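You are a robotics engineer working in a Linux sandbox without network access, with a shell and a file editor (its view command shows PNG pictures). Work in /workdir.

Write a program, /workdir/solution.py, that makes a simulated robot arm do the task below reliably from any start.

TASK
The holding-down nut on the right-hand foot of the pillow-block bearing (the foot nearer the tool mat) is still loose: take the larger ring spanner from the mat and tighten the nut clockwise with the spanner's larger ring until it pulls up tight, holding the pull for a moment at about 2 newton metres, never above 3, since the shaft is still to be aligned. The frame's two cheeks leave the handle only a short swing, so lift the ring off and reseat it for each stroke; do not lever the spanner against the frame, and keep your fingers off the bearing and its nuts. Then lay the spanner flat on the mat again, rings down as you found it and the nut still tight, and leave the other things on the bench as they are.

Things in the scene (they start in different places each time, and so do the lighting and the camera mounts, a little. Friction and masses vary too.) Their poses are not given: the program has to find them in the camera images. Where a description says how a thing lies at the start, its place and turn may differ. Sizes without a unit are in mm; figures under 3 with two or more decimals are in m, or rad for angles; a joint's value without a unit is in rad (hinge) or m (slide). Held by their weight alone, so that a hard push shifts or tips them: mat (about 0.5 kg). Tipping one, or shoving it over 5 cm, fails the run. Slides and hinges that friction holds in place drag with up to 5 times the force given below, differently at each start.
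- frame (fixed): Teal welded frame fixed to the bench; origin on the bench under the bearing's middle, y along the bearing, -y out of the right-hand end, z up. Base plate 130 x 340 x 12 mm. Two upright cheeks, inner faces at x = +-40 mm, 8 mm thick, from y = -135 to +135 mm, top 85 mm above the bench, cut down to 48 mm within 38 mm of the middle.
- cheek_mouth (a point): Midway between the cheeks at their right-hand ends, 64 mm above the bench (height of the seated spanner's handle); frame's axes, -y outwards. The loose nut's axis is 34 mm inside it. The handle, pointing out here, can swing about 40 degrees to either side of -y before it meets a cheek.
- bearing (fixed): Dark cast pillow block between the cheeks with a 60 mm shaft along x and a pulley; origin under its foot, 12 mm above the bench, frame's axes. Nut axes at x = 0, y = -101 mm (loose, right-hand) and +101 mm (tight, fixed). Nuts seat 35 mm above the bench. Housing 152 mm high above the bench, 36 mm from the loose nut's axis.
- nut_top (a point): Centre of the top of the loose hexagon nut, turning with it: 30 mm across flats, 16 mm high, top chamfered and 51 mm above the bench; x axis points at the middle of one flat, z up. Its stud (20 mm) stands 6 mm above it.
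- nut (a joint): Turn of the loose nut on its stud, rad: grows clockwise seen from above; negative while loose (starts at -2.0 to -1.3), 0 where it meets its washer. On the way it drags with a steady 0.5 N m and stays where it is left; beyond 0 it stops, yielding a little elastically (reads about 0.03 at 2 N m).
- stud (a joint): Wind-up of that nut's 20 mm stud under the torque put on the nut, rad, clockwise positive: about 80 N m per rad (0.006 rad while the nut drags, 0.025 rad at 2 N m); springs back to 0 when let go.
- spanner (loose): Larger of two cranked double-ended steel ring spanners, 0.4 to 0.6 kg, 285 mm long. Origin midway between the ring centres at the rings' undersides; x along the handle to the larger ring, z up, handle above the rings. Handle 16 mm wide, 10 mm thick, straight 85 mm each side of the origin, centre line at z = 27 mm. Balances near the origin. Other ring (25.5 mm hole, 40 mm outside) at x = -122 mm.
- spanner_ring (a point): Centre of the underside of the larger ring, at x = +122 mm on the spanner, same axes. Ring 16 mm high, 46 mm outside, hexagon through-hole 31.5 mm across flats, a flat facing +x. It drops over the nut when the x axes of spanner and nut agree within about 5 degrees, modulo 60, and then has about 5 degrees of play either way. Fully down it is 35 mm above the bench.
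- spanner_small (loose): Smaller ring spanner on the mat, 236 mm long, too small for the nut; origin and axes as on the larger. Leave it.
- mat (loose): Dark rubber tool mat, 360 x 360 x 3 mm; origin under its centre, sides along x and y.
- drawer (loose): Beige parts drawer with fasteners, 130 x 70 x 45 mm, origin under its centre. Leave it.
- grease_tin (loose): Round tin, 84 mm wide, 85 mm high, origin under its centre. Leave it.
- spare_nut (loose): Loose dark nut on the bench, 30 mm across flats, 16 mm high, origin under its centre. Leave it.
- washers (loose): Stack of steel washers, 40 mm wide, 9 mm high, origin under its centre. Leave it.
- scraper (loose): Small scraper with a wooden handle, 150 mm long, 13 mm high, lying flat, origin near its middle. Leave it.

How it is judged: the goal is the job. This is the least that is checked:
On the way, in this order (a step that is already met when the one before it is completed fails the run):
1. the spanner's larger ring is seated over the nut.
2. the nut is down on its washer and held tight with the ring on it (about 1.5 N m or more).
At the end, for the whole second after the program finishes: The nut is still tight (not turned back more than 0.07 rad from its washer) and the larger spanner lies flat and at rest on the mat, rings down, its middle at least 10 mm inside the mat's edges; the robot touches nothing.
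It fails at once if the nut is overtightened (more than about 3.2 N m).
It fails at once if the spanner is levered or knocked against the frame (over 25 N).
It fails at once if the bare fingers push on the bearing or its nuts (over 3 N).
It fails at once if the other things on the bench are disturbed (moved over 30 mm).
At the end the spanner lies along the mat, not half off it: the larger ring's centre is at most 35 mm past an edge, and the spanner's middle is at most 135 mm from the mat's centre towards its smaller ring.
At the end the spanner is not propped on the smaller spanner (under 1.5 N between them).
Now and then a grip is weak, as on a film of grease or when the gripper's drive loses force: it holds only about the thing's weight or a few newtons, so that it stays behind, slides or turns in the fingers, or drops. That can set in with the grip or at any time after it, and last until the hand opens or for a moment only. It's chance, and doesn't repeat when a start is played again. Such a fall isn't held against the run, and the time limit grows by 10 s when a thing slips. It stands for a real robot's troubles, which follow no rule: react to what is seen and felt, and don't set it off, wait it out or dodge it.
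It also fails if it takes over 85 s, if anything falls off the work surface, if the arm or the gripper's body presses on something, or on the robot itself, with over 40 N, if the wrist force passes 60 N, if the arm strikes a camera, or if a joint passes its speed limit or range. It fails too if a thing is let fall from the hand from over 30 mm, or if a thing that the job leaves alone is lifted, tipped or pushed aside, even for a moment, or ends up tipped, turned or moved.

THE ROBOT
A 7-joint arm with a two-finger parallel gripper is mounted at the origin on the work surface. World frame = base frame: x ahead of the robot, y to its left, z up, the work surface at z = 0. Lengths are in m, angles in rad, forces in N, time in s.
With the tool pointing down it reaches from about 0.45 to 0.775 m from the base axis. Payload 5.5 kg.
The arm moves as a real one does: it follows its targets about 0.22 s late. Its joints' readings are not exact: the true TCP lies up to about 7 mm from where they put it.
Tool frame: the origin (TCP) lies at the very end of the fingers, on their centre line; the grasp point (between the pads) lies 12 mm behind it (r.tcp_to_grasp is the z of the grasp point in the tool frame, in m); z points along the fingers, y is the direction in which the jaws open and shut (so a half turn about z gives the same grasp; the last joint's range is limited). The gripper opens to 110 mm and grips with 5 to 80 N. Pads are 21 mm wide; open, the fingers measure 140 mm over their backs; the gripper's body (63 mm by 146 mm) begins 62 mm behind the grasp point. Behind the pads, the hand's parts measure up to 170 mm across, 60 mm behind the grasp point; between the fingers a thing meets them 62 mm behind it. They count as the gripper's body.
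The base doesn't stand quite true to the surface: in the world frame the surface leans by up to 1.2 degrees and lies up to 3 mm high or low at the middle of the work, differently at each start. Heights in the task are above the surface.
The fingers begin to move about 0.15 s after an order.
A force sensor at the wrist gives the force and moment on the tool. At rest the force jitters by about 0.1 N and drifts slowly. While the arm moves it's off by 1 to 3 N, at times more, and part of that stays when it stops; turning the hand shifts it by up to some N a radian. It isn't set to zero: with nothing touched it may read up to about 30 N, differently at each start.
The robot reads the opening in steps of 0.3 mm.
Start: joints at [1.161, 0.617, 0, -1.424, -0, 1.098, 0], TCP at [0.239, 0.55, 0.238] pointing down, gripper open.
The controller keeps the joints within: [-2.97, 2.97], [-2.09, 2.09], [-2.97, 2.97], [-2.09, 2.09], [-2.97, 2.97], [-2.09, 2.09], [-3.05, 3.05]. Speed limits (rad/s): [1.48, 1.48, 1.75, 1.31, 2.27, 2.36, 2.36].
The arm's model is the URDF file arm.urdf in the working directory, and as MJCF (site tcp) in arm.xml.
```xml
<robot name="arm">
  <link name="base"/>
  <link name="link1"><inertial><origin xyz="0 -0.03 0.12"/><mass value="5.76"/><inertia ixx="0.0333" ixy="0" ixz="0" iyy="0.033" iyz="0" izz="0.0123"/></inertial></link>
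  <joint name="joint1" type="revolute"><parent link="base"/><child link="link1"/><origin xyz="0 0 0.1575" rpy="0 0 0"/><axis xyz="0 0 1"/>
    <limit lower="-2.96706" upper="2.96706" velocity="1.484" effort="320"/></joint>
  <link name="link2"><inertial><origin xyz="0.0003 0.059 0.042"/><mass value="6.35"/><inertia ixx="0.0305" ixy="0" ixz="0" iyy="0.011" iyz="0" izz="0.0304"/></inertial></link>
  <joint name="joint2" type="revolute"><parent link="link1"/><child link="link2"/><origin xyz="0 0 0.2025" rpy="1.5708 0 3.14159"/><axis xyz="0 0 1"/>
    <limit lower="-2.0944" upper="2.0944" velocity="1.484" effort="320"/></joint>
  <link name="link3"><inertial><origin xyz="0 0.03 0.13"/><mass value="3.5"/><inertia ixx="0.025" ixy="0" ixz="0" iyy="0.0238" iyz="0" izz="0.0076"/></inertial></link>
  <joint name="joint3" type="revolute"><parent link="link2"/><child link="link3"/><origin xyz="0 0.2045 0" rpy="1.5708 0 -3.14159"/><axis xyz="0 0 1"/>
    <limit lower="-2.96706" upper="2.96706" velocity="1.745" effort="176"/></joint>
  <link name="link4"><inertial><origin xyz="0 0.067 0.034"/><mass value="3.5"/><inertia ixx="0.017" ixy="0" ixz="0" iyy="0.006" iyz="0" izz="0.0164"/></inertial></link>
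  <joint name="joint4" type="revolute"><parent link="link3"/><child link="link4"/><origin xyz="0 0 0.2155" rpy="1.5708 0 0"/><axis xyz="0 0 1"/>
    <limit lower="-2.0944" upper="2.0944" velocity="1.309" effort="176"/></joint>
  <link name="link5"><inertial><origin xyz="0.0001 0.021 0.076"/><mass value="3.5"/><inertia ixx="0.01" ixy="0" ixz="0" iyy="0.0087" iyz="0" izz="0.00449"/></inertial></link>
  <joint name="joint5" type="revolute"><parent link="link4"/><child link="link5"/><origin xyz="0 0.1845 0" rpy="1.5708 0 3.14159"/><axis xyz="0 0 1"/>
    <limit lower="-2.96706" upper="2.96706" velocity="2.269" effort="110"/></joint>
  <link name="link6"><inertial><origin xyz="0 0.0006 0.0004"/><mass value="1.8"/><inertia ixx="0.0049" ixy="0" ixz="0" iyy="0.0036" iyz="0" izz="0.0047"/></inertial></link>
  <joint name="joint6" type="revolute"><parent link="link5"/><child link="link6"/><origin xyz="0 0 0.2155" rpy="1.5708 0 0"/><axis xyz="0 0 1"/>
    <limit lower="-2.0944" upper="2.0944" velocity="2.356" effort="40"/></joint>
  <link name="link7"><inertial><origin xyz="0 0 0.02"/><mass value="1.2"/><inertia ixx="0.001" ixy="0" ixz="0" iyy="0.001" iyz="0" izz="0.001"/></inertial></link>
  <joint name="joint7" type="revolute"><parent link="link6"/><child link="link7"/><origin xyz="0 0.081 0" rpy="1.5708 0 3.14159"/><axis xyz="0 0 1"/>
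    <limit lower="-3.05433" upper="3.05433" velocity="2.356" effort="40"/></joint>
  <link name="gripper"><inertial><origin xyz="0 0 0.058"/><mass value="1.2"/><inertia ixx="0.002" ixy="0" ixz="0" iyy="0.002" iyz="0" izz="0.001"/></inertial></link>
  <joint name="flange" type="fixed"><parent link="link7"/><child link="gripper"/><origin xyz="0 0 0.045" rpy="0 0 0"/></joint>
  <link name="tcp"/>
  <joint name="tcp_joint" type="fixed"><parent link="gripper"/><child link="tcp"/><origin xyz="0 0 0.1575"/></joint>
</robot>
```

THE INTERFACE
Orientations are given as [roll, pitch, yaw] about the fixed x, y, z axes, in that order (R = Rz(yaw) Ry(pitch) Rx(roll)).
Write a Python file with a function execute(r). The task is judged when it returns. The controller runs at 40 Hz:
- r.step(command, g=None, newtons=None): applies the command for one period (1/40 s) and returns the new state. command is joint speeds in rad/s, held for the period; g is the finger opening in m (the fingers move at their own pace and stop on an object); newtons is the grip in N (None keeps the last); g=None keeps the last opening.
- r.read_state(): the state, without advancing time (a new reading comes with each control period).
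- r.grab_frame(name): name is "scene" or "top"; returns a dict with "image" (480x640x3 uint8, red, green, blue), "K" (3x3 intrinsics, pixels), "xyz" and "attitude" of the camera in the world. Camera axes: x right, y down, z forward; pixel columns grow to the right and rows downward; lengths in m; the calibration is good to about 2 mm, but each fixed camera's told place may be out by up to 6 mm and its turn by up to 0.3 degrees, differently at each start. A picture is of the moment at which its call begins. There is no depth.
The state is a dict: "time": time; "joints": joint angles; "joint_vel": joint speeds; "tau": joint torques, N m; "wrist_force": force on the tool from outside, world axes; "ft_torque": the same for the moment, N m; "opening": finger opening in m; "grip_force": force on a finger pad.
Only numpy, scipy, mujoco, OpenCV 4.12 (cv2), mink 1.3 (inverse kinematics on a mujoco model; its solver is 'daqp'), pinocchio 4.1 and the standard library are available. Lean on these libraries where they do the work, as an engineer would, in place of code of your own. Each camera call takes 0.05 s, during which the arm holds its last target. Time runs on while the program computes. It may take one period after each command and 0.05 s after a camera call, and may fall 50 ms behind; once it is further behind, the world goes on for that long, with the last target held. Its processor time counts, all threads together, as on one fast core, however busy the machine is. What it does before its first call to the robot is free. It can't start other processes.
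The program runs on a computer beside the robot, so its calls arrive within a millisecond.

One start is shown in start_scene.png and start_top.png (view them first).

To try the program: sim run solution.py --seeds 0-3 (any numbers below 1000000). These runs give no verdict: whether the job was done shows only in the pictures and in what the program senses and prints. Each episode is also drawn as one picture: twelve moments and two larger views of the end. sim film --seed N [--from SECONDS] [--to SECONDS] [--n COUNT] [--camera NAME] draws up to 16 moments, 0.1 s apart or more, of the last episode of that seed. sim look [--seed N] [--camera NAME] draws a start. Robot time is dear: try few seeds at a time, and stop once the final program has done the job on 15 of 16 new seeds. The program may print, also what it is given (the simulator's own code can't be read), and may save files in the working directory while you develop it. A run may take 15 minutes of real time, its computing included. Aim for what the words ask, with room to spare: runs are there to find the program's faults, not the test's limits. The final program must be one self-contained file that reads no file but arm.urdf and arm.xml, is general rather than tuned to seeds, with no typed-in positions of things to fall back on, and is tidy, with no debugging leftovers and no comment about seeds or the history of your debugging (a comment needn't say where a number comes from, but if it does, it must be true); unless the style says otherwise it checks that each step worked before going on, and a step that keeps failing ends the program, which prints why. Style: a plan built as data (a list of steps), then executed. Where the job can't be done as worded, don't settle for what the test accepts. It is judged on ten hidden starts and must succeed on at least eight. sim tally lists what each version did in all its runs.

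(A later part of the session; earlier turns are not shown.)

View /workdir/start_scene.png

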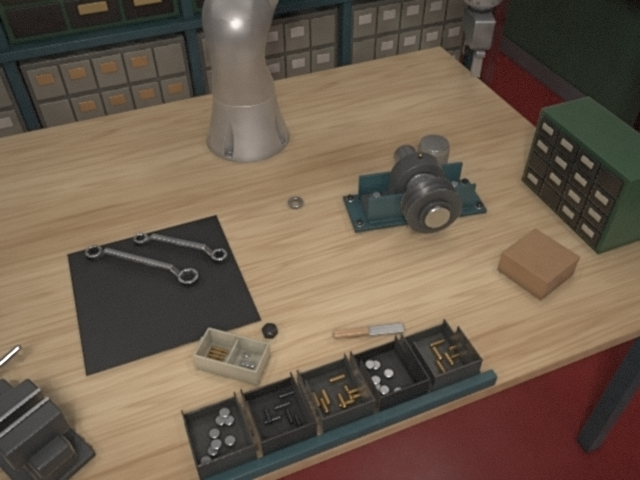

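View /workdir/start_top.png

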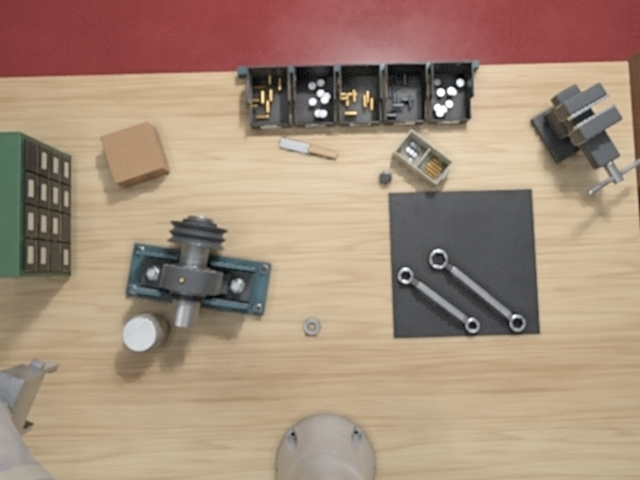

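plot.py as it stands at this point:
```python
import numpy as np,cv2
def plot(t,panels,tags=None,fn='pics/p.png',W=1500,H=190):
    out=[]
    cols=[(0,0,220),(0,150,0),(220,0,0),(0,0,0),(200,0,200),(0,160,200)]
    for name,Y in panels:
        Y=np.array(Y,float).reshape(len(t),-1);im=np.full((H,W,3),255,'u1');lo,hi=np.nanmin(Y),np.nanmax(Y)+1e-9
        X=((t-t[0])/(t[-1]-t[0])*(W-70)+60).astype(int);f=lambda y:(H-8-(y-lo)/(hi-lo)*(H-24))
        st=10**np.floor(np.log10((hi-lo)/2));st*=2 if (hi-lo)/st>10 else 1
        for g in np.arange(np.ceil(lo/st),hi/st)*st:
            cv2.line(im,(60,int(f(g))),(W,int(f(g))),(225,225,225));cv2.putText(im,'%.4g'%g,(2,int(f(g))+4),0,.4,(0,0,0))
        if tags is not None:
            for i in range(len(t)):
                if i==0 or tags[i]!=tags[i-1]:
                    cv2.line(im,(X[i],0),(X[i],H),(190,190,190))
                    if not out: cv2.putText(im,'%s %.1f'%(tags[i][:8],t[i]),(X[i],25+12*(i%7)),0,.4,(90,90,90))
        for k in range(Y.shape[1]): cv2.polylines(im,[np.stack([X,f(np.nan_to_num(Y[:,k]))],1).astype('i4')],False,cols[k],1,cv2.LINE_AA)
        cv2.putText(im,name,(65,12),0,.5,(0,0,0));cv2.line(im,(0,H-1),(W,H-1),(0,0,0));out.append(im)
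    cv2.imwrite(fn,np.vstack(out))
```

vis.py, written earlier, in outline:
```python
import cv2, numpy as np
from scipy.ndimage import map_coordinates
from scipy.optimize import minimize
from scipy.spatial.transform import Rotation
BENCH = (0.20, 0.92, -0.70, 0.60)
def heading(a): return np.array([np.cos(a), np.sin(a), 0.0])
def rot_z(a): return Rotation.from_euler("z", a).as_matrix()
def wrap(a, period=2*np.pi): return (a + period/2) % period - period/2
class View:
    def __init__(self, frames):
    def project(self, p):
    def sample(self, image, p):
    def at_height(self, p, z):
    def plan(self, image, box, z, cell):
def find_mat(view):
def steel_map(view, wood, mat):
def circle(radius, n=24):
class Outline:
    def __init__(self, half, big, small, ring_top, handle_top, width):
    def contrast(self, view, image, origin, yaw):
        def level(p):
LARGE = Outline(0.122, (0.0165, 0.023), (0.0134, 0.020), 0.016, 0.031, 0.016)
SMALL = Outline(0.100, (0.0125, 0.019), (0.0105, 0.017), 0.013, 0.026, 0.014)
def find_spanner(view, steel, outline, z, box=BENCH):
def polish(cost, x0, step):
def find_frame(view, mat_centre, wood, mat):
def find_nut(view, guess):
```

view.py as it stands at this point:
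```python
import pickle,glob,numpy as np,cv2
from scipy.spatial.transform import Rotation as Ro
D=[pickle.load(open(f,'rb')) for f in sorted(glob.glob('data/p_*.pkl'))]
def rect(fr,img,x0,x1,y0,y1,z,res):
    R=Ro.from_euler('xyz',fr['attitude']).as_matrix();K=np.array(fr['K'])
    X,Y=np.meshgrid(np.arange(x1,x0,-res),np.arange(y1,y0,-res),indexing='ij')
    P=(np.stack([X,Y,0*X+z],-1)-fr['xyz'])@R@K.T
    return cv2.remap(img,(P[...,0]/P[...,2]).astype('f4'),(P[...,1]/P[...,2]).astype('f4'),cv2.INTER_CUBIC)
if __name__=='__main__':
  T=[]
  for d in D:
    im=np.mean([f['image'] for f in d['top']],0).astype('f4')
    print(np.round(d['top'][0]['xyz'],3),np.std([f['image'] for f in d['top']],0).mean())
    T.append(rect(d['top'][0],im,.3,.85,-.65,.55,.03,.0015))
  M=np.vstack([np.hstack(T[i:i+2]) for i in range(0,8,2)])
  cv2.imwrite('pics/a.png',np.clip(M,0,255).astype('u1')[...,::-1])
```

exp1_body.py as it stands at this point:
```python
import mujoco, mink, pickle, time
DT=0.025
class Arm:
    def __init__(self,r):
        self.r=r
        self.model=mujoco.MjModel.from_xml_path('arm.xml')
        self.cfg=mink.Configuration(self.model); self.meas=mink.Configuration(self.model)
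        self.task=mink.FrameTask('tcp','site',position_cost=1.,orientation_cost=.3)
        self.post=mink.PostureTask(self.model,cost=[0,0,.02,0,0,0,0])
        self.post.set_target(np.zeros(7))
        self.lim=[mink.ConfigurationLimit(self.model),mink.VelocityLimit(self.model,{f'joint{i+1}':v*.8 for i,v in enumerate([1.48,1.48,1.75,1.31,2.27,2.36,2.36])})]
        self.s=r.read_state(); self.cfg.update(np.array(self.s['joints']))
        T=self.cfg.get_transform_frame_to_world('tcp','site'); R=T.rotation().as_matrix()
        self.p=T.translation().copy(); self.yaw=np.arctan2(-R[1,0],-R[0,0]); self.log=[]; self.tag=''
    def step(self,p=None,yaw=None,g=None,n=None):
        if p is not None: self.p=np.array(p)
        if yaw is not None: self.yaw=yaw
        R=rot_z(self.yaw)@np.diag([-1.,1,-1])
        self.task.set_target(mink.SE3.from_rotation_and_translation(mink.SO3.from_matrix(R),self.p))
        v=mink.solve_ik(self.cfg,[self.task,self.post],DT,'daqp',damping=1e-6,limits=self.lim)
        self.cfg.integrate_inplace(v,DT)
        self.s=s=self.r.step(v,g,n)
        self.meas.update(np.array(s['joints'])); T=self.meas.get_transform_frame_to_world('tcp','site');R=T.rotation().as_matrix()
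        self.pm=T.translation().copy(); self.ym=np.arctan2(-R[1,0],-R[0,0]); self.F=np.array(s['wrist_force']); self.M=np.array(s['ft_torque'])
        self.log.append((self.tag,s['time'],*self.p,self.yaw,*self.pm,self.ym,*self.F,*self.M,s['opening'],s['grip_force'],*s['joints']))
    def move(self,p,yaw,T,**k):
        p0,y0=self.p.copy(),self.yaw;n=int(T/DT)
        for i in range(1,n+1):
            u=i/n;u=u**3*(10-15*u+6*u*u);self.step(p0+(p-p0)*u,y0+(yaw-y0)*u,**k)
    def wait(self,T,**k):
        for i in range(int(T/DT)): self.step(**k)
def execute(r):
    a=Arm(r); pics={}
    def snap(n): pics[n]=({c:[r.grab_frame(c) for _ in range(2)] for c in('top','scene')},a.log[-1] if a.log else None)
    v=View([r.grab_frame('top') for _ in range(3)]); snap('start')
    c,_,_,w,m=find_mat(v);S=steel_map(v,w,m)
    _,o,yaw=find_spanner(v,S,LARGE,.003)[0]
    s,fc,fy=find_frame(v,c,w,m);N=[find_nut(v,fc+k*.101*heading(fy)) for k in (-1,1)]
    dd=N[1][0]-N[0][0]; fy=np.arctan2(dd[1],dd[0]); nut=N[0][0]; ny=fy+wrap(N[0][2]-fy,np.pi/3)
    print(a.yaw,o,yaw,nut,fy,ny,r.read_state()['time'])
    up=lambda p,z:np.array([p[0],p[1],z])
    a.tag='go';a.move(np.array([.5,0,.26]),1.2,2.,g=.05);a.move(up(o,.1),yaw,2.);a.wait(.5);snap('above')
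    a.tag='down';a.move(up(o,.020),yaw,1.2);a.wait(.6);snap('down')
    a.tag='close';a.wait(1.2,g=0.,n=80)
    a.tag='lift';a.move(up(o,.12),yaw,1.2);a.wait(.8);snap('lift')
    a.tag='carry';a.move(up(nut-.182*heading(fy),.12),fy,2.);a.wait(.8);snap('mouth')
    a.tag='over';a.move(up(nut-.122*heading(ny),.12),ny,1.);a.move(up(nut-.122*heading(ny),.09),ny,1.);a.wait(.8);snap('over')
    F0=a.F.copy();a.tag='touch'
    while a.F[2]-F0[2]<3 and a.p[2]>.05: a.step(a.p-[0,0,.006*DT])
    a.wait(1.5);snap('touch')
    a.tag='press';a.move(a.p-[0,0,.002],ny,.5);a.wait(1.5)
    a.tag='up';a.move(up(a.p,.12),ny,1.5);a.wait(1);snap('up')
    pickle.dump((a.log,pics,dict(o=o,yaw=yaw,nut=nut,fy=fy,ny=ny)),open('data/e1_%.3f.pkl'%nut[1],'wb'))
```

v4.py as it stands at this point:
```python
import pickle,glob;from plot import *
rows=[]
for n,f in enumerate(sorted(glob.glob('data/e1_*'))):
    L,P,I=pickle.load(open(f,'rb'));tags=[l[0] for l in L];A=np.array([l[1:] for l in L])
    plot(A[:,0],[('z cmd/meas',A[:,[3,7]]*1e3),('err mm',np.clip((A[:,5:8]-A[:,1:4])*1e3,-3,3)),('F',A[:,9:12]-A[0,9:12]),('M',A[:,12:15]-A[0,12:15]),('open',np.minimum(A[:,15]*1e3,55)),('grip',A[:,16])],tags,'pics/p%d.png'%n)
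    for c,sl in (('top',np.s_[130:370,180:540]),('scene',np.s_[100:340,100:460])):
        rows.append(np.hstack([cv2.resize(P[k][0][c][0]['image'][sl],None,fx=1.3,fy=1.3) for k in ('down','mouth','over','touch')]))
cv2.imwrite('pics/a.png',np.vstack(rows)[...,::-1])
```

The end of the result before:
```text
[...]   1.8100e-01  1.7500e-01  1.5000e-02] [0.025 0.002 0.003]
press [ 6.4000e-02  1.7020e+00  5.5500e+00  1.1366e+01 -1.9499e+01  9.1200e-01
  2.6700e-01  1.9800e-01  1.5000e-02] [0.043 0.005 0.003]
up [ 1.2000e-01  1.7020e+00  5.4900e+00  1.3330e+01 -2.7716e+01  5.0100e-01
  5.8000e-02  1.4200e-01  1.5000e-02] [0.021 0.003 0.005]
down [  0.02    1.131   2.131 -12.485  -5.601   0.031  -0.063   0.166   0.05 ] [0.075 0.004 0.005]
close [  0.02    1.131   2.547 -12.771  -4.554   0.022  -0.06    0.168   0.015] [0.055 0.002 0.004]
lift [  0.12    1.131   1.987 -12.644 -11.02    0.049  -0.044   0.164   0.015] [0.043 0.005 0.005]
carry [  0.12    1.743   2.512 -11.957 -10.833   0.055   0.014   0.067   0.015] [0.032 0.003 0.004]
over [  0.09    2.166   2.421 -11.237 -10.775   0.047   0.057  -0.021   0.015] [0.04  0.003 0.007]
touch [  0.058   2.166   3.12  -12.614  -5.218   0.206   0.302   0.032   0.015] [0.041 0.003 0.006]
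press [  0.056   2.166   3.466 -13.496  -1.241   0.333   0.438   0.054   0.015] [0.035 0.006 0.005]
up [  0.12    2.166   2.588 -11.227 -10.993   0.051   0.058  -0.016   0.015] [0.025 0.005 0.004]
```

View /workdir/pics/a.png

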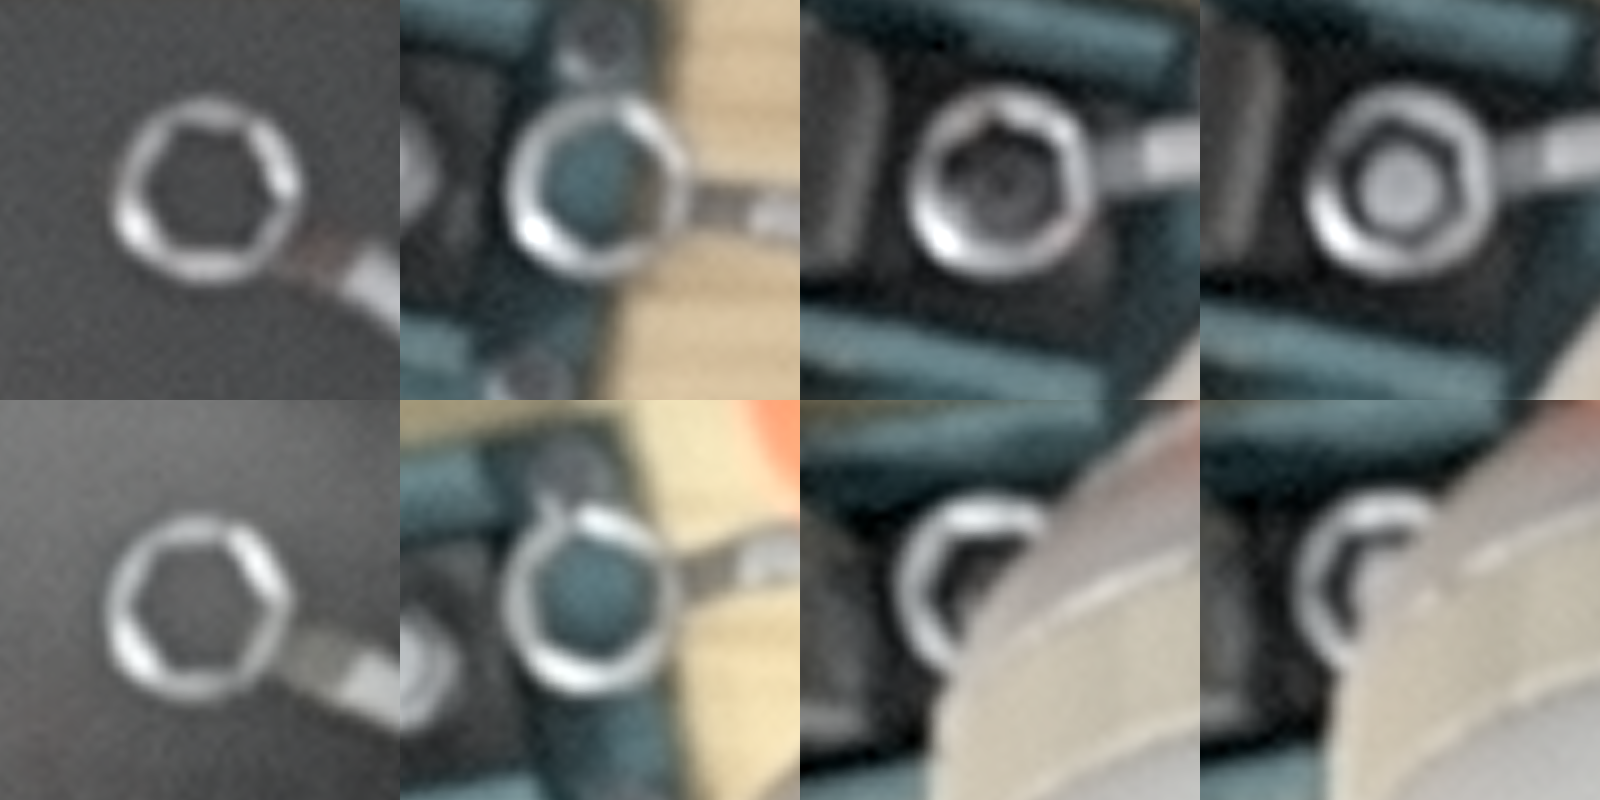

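```bash
cd /workdir; python3 - <<'E'
s=open('exp1_body.py').read()
s=s[:s.index('def execute')].replace('self.post.set_target(np.zeros(7))','self.post.set_target(np.array([0,0,0.,0,0,0,0]));self.off=np.zeros(3)')
s=s.replace('mink.SO3.from_matrix(R),self.p)','mink.SO3.from_matrix(R),self.p-rot_z(self.yaw)@self.off)').replace("self.F=np.array","self.pm+=rot_z(self.ym)@self.off; self.F=np.array")
s=s.replace("    def wait","    def attach(self,off):\n        self.p=self.p+rot_z(self.yaw)@(off-self.off);self.off=np.array(off)\n    def wait")
s+='''
def find_ring(view,guess,yaw):
    shade = np.log(view.rgb.mean(-1)+10).astype(np.float32)
    unit=circle(1.,60);unit=unit[unit@heading(yaw)>-.85]
    def edge(xy):
        c=np.concatenate([xy,np.full(xy.shape[:-1]+(1,),guess[2])],-1)[...,None,:]
        return np.tanh((view.sample(shade,c+unit*.0205)-view.sample(shade,c+unit*.0255))/.5).mean(-1)
    g=guess[:2]+np.mgrid[-10:11,-10:11].reshape(2,-1).T*.002
    xy,sc=polish(lambda p:-edge(p),g[edge(g).argmax()],[.001]*2)
    return np.array([*xy,guess[2]]),sc
def execute(r):
    a=Arm(r); pics={}
    def snap(n): pics[n]=({c:[r.grab_frame(c) for _ in range(2)] for c in('top','scene')},a.log[-1] if a.log else None)
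    v=View([r.grab_frame('top') for _ in range(3)]); snap('start')
    c,_,_,w,m=find_mat(v);S=steel_map(v,w,m)
    _,o,yaw=find_spanner(v,S,LARGE,.003)[0]
    s,fc,fy=find_frame(v,c,w,m);N=[find_nut(v,fc+k*.101*heading(fy)) for k in (-1,1)]
    dd=N[1][0]-N[0][0]; fy=np.arctan2(dd[1],dd[0]); nut=N[0][0]; ny=fy+.07+wrap(N[0][2]-fy-.07,np.pi/3)
    print(nut,np.degrees([fy,ny-fy]))
    up=lambda p,z:np.array([p[0],p[1],z])
    a.tag='go'
    p0=a.p.copy();y0=a.yaw
    for i in range(1,121):
        u=i/120;u=u*u*(3-2*u);a.post.set_target(np.array([0,0,.7*u,0,0,0,0]))
        ang=np.arctan2(p0[1],p0[0])*(1-u)+np.arctan2(o[1],o[0])*u;rad=np.hypot(*p0[:2])*(1-u)+np.hypot(*o[:2])*u
        a.step([rad*np.cos(ang),rad*np.sin(ang),.238],y0+(yaw-y0)*u,g=.042)
    a.tag='down';a.move(up(o,.017),yaw,1.6);a.wait(.4)
    a.tag='close'
    for g in np.linspace(.042,.01,40): a.step(g=g,n=20)
    a.wait(.4,g=0.,n=80)
    a.attach(np.array([.122,0,-.0145]))
    a.tag='lift';a.move(up(a.p,.08),yaw,1.);a.tag='carry'
    a.move(up(nut-.05*heading(fy),.08),fy,1.6)
    rows=[];rhs=[]
    for k,psi in enumerate((-.2,.6,.2)):
        a.tag='look';a.move(up(nut-(.01 if k==0 else 0)*heading(fy),.08),fy+psi,1.);a.wait(.5);snap('l%d'%k)
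        c,sc=find_ring(View(pics['l%d'%k][0]['top']),a.pm+[0,0,.014],a.ym)
        print('look',psi,((c-a.pm)*1e3).round(2),round(sc,2))
        rows.append(np.hstack([np.eye(2),rot_z(a.ym)[:2,:2]]));rhs.append((c-a.pm)[:2])
    x=np.linalg.lstsq(np.vstack(rows+[np.diag([.02,.02,.08,.3])]),np.concatenate(rhs+[np.zeros(4)]),rcond=None)[0];print('e,d',(x*1e3).round(2))
    a.attach(a.off+[x[2],x[3],0]);e=np.array([x[0],x[1],0])
    aim=lambda z: v.at_height(nut+[0,0,.004],z)-e
    ty=ny-np.sign(ny-fy)*.35
    a.tag='over';a.move(aim(.07),ty,.8);a.wait(.4)
    F0=a.F.copy();a.tag='touch'
    while a.F[2]-F0[2]<1.5 and a.p[2]>.03: a.step(aim(a.p[2]-.012*DT))
    ztop=a.pm[2]+.0008;print('top',ztop);a.wait(.8);snap('touch')
    a.tag='align';a.move(aim(ztop)+[0,0,.002],ty,.3);a.move(a.p,ny,.8);a.wait(.4);F0=a.F.copy()
    a.tag='seat'
    for i in range(200):
        f=a.F-F0;vz=np.clip((f[2]-5)*.002,-.01,.004)
        a.step(a.p+np.array([*np.clip(f[:2]*.0005,-.003,.003),vz])*DT)
    print('depth',ztop-a.pm[2],(a.pm-aim(ztop))*1e3);snap('seat')
    if ztop-a.pm[2]>.012:
        a.tag='relax';a.move(a.p+[0,0,.003],ny,.4);a.wait(.3);p=a.p.copy()
        for ax in (0,np.pi/2):
            a.tag='wig%d'%(ax*2)
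            for sg in (1,-1):
                F1=a.F.copy()
                while np.linalg.norm((a.F-F0)[:2])<4 and np.linalg.norm(a.p-p)<.003: a.step(a.p+sg*heading(ny+ax)*.001*DT)
                a.move(p,ny,.3);a.wait(.4)
        M0=a.M.copy();F0=a.F.copy();a.tag='stroke'
        while a.yaw>fy-.56:
            f=a.F-F0;h=heading(a.yaw);tau=(a.M-M0)[2]+np.cross(-.122*h,f)[2]
            if tau>1.2: break
            a.step(a.p+h*np.clip(f@h*.0002,-.002,.002)*DT,a.yaw-.15*DT)
        a.wait(.6);a.tag='back';a.move(a.p,a.yaw+.10,1.);a.wait(.5);snap('end')
        a.tag='unseat';a.move(a.p+[0,0,.024],a.yaw,2.);a.wait(.5)
    pickle.dump((a.log,pics,dict(o=o,yaw=yaw,nut=nut,fy=fy,ny=ny)),open('data/e2_%.3f.pkl'%nut[1],'wb'))
'''
open('exp2.py','w').write(open('vis.py').read()+s)
E
sim run exp2.py --seeds 1,4,6
cat > v6.py <<'E'
import pickle,glob;from plot import *;from vis import *;from view import rect
rows=[]
for n,f in enumerate(sorted(glob.glob('data/e2_*'))):
    L,P,I=pickle.load(open(f,'rb'));tags=np.array([l[0] for l in L]);A=np.array([l[1:] for l in L])
    i=np.argmax(tags=='touch');B=A[i:];F=B[:,9:12]-B[0,9:12];M=B[:,12:15]-B[0,12:15];y=B[:,8]
    loc=lambda V:np.stack([V[:,0]*np.cos(y)+V[:,1]*np.sin(y),V[:,1]*np.cos(y)-V[:,0]*np.sin(y),V[:,2]],1)
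    F=loc(F);M=loc(M)
    plot(B[:,0],[('z',B[:,[3,7]]*1e3),('xy',loc(B[:,5:8]-B[-1,5:8])[:,:2]*1e3),('yaw',np.degrees(B[:,[4,8]]-I['fy'])),('F',F),('M',M),('tau',M[:,2]-.122*F[:,1])],tags[i:],'pics/p%d.png'%n)
    row=[]
    for k in ('l0','l1','l2','touch','seat'):
        fr,l=P[k];p=np.array(l[6:9]);v=View(fr['top'])
        row.append(rect(fr['top'][0],v.rgb,p[0]-.06,p[0]+.06,p[1]-.06,p[1]+.06,p[2]+.014,.0004)[:300,:300])
    rows.append(np.hstack(row))
    c=A[tags=='close'];print(np.c_[c[:,15]*1e3,c[:,16],c[:,9:12]-c[0,9:12]][::3].round(1).T)
cv2.imwrite('pics/a.png',np.clip(np.vstack(rows)*1.2,0,255).astype('u1')[...,::-1])
E
python3 v6.py
```

View /workdir/pics/a.png

View /workdir/pics/p0.png

View /workdir/pics/p1.png

View /workdir/pics/p2.png

```text
seed 1: ran (27.29 s, 0.39 s of it while the program computed)
  peaks (forces smoothed over 0.04 s; joint_speed as a share of its limit): {'wrist_N': 6.1, 'joint_speed': 0.8}
  printed:
    [0.60153358 0.15186688 0.047     ] [99.85755289 24.25184021]
    look -0.2 [-0.   2.5 14. ] 0.94
    look 0.6 [ 2.22  3.09 14.  ] 0.91
    look 0.2 [ 1.16  2.99 14.  ] 0.93
    e,d [ 0.37  5.41 -2.8   0.24]
    top 0.04592317800087919
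    depth 0.005987735736889967 [ 0.11018188 -0.18115583 -5.98773574]
seed 4: ran (50.13 s, 0.45 s of it while the program computed)
  peaks (forces smoothed over 0.04 s; joint_speed as a share of its limit): {'wrist_N': 8.67, 'joint_speed': 0.75}
  printed:
    [0.50830989 0.14848265 0.047     ] [80.19247496 30.2838844 ]
    look -0.2 [ 1.85  2.92 14.  ] 0.85
    look 0.6 [ 0.22  2.12 14.  ] 0.89
    look 0.2 [ 0.66  2.95 14.  ] 0.75
    e,d [1.71 0.66 2.13 0.79]
    top 0.04597413271323985
    depth 0.015401610854621224 [  0.12269206  -0.03713832 -15.40161085]
seed 6: ran (26.87 s, 0.47 s of it while the program computed)
  peaks (forces smoothed over 0.04 s; joint_speed as a share of its limit): {'wrist_N': 5.83, 'joint_speed': 0.73}
  printed:
    [0.54794536 0.20089481 0.047     ] [86.59275396 13.45162998]
    look -0.2 [ 3.56  4.78 14.  ] 0.44
    look 0.6 [ 0.32  2.23 14.  ] 0.87
    look 0.2 [ 0.75  3.9  14.  ] 0.7
    e,d [ 4.19 -0.33  4.53  2.18]
    top 0.051959806669661844
    depth 0.006498545197708962 [ 0.17694849  0.06247289 -6.4985452 ]
seed 1 drawn, picture: /workdir/pics/film_13_1.png
seed 4 drawn, picture: /workdir/pics/film_13_4.png
seed 6 drawn, picture: /workdir/pics/film_13_6.png
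3 run
[[42.1 42.1 42.1 40.5 38.2 35.7 33.2 31.  28.5 25.9 23.4 20.9 18.7 16.2
  15.3 15.3 15.3 15.3 15.3]
 [ 0.   0.   0.   0.   0.   0.   0.   0.   0.   0.   0.   0.   0.   1.6
  80.  80.  80.  80.  80. ]
 [ 0.  -0.   0.1  0.1  0.1  0.1  0.1  0.1  0.   0.1  0.1  0.1  0.1  0.3
   0.4  0.4  0.4  0.4  0.4]
 [ 0.   0.1 -0.   0.1  0.   0.1  0.2  0.1  0.1  0.1  0.   0.1  0.   0.2
  -0.1 -0.  -0.1 -0.  -0.1]
 [ 0.   0.  -0.1 -0.1 -0.1 -0.1  0.1 -0.  -0.1 -0.  -0.1 -0.  -0.   0.1
   0.6  0.6  0.6  0.7  0.7]]
[[42.1 42.1 42.1 40.5 38.2 35.7 33.2 31.  28.5 25.9 23.4 20.9 18.7 16.2
  15.3 15.3 15.3 15.3 15.3]
 [ 0.   0.   0.   0.   0.   0.   0.   0.   0.   0.   0.   0.   0.5  1.3
  80.  80.  80.  80.  80. ]
 [ 0.   0.2  0.  -0.1  0.  -0.   0.   0.  -0.   0.  -0.   0.   0.5  0.9
   0.4  0.4  0.4  0.4  0.3]
 [ 0.  -0.1 -0.1 -0.1 -0.1 -0.1 -0.  -0.  -0.1 -0.  -0.1 -0.  -0.2 -0.2
  -0.  -0.1 -0.  -0.  -0. ]
 [ 0.   0.1  0.   0.1  0.1  0.1  0.1  0.1  0.1  0.1  0.1  0.1  0.1  0.5
   1.2  1.3  1.4  1.3  1.3]]
[[42.1 42.1 42.1 40.5 38.2 35.7 33.2 31.  28.5 25.9 23.4 20.9 18.7 16.2
  15.3 15.3 15.3 15.3 15.3]
 [ 0.   0.   0.   0.   0.   0.   0.   0.   0.   0.   0.4  0.4  0.4  1.3
  80.  80.  80.  80.  80. ]
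 [ 0.  -0.1 -0.   0.  -0.  -0.  -0.   0.   0.  -0.   0.1 -0.6 -0.4 -0.6
  -0.5 -0.4 -0.5 -0.5 -0.5]
 [ 0.  -0.1 -0.  -0.   0.1  0.   0.   0.  -0.   0.1 -0.2  0.1  0.1  0.1
   0.2  0.1  0.1  0.1  0.1]
 [ 0.  -0.  -0.1  0.  -0.  -0.  -0.  -0.  -0.  -0.  -0.1 -0.3 -0.7 -1.
  -1.2 -1.2 -1.1 -1.2 -1.2]]
```

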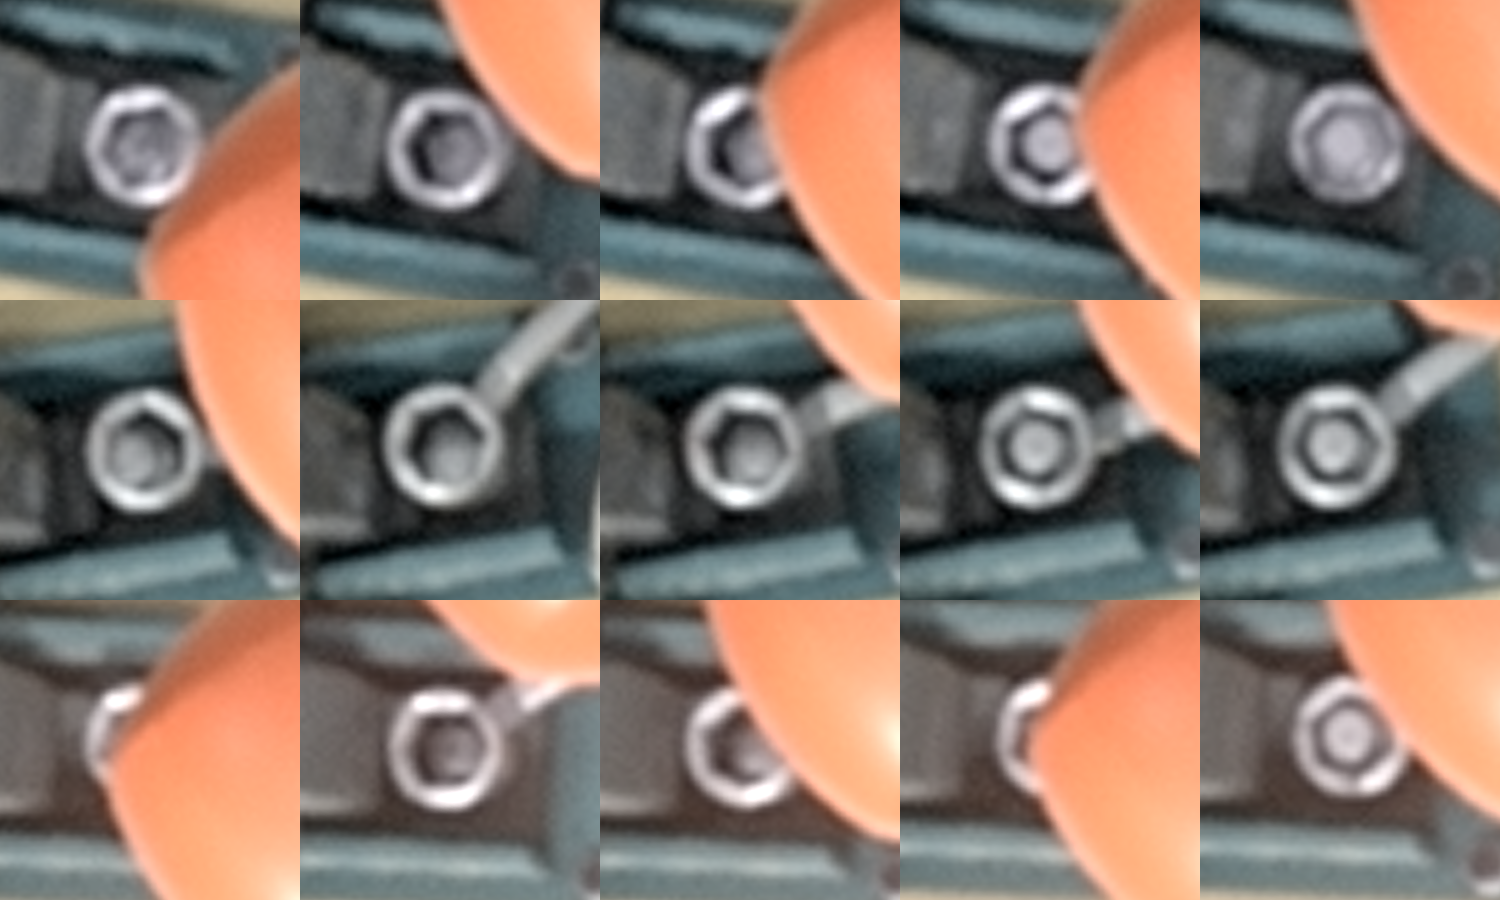

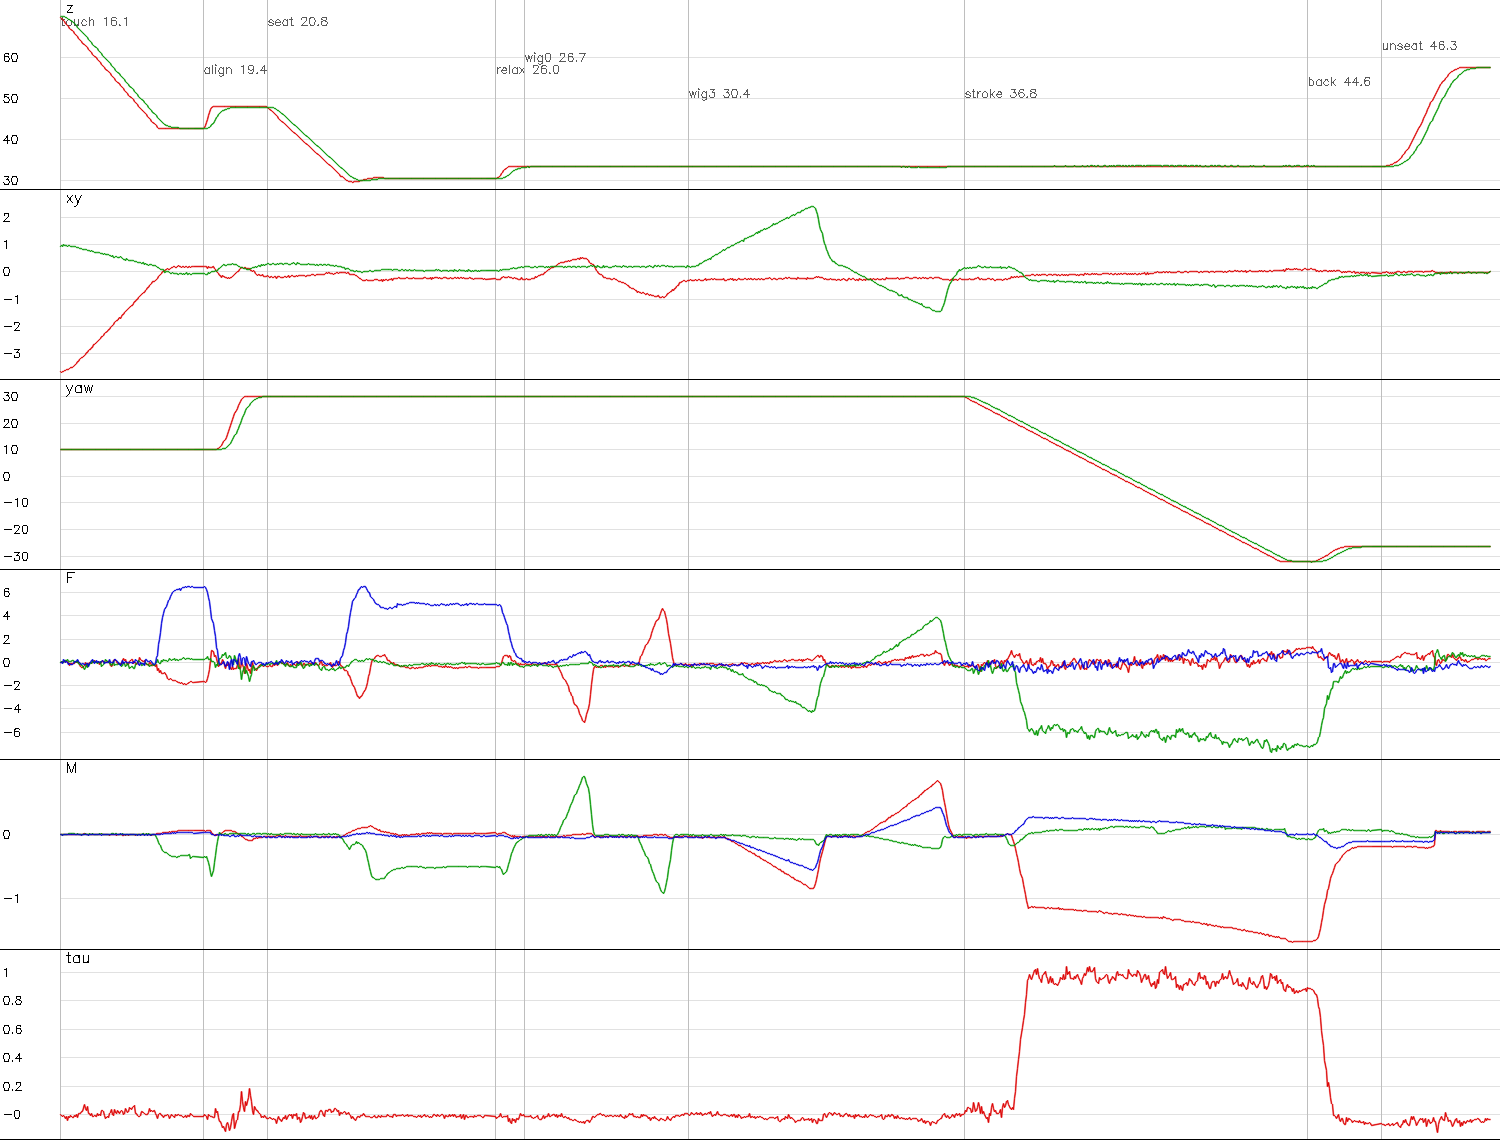

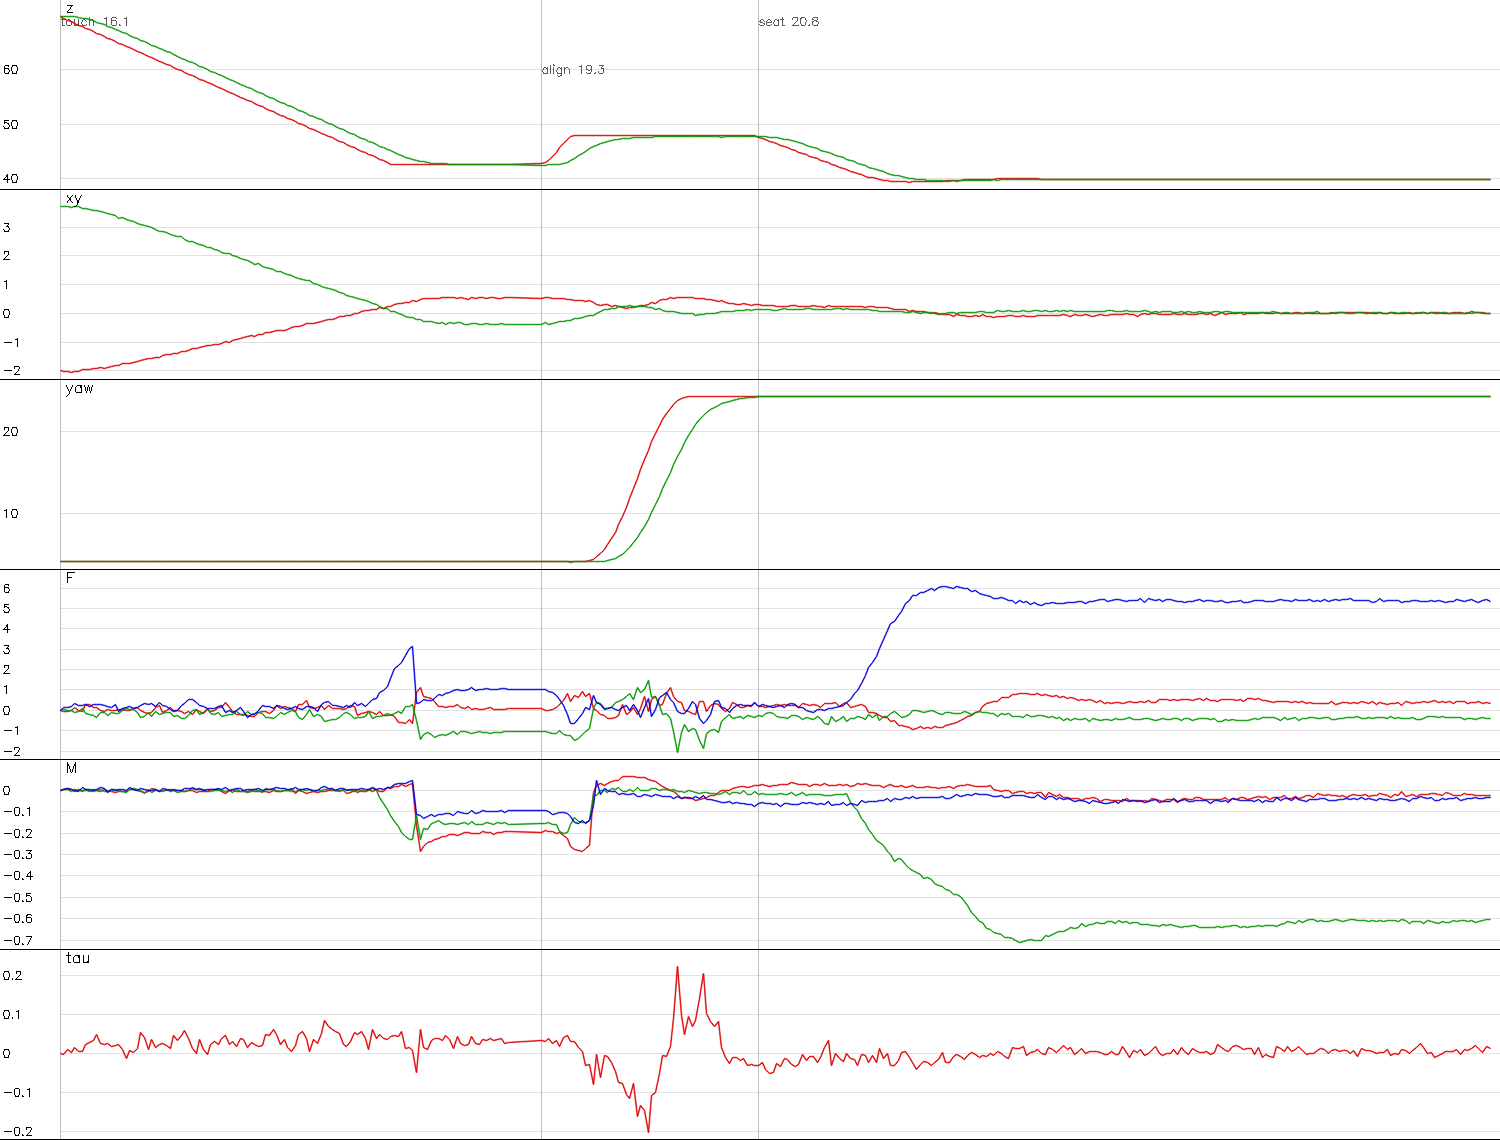

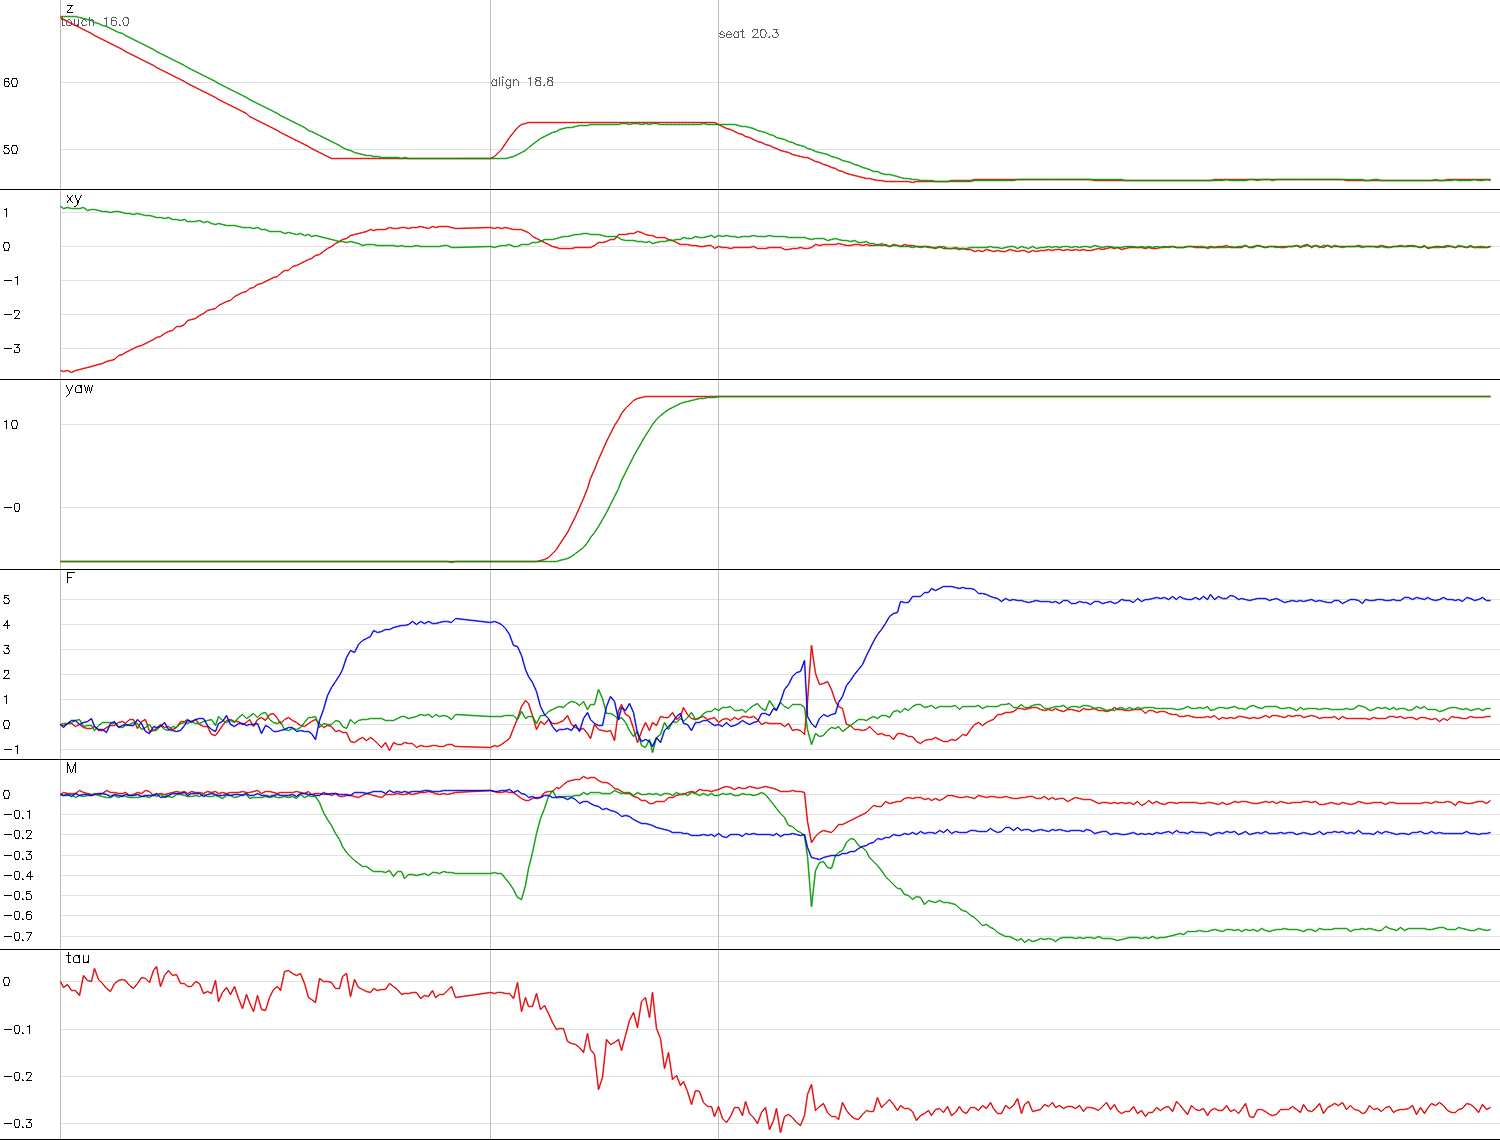

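```bash
cd /workdir; cat > v7.py <<'E'
import pickle,glob;from plot import *
for n,f in enumerate(sorted(glob.glob('data/e2_*'))):
    L,P,I=pickle.load(open(f,'rb'));tags=np.array([l[0] for l in L]);A=np.array([l[1:] for l in L])
    i=np.argmax(tags=='carry');j=np.argmax(tags=='seat');B=A[i:j];F=B[:,9:12]-B[0,9:12];M=B[:,12:15]-B[0,12:15]
    plot(B[:,0],[('yaw',B[:,8]),('F',F),('M',M)],tags[i:j],'pics/p%d.png'%n,H=150)
    k=np.argmax(tags=='touch');print(((A[k:k+14,7]-A[k-1,7])/-.012).round(3))
cv2.imwrite('pics/a.png',np.vstack([cv2.imread('pics/p%d.png'%n) for n in range(3)]))
E
python3 v7.py
```

View /workdir/pics/a.png

```text
[-0.     0.002  0.001  0.008  0.014  0.022  0.032  0.045  0.061  0.078
  0.095  0.115  0.136  0.159]
[0.003 0.002 0.007 0.008 0.014 0.025 0.033 0.047 0.063 0.077 0.097 0.116
 0.137 0.158]
[0.002 0.001 0.003 0.007 0.011 0.02  0.032 0.043 0.059 0.078 0.094 0.114
 0.135 0.156]
```

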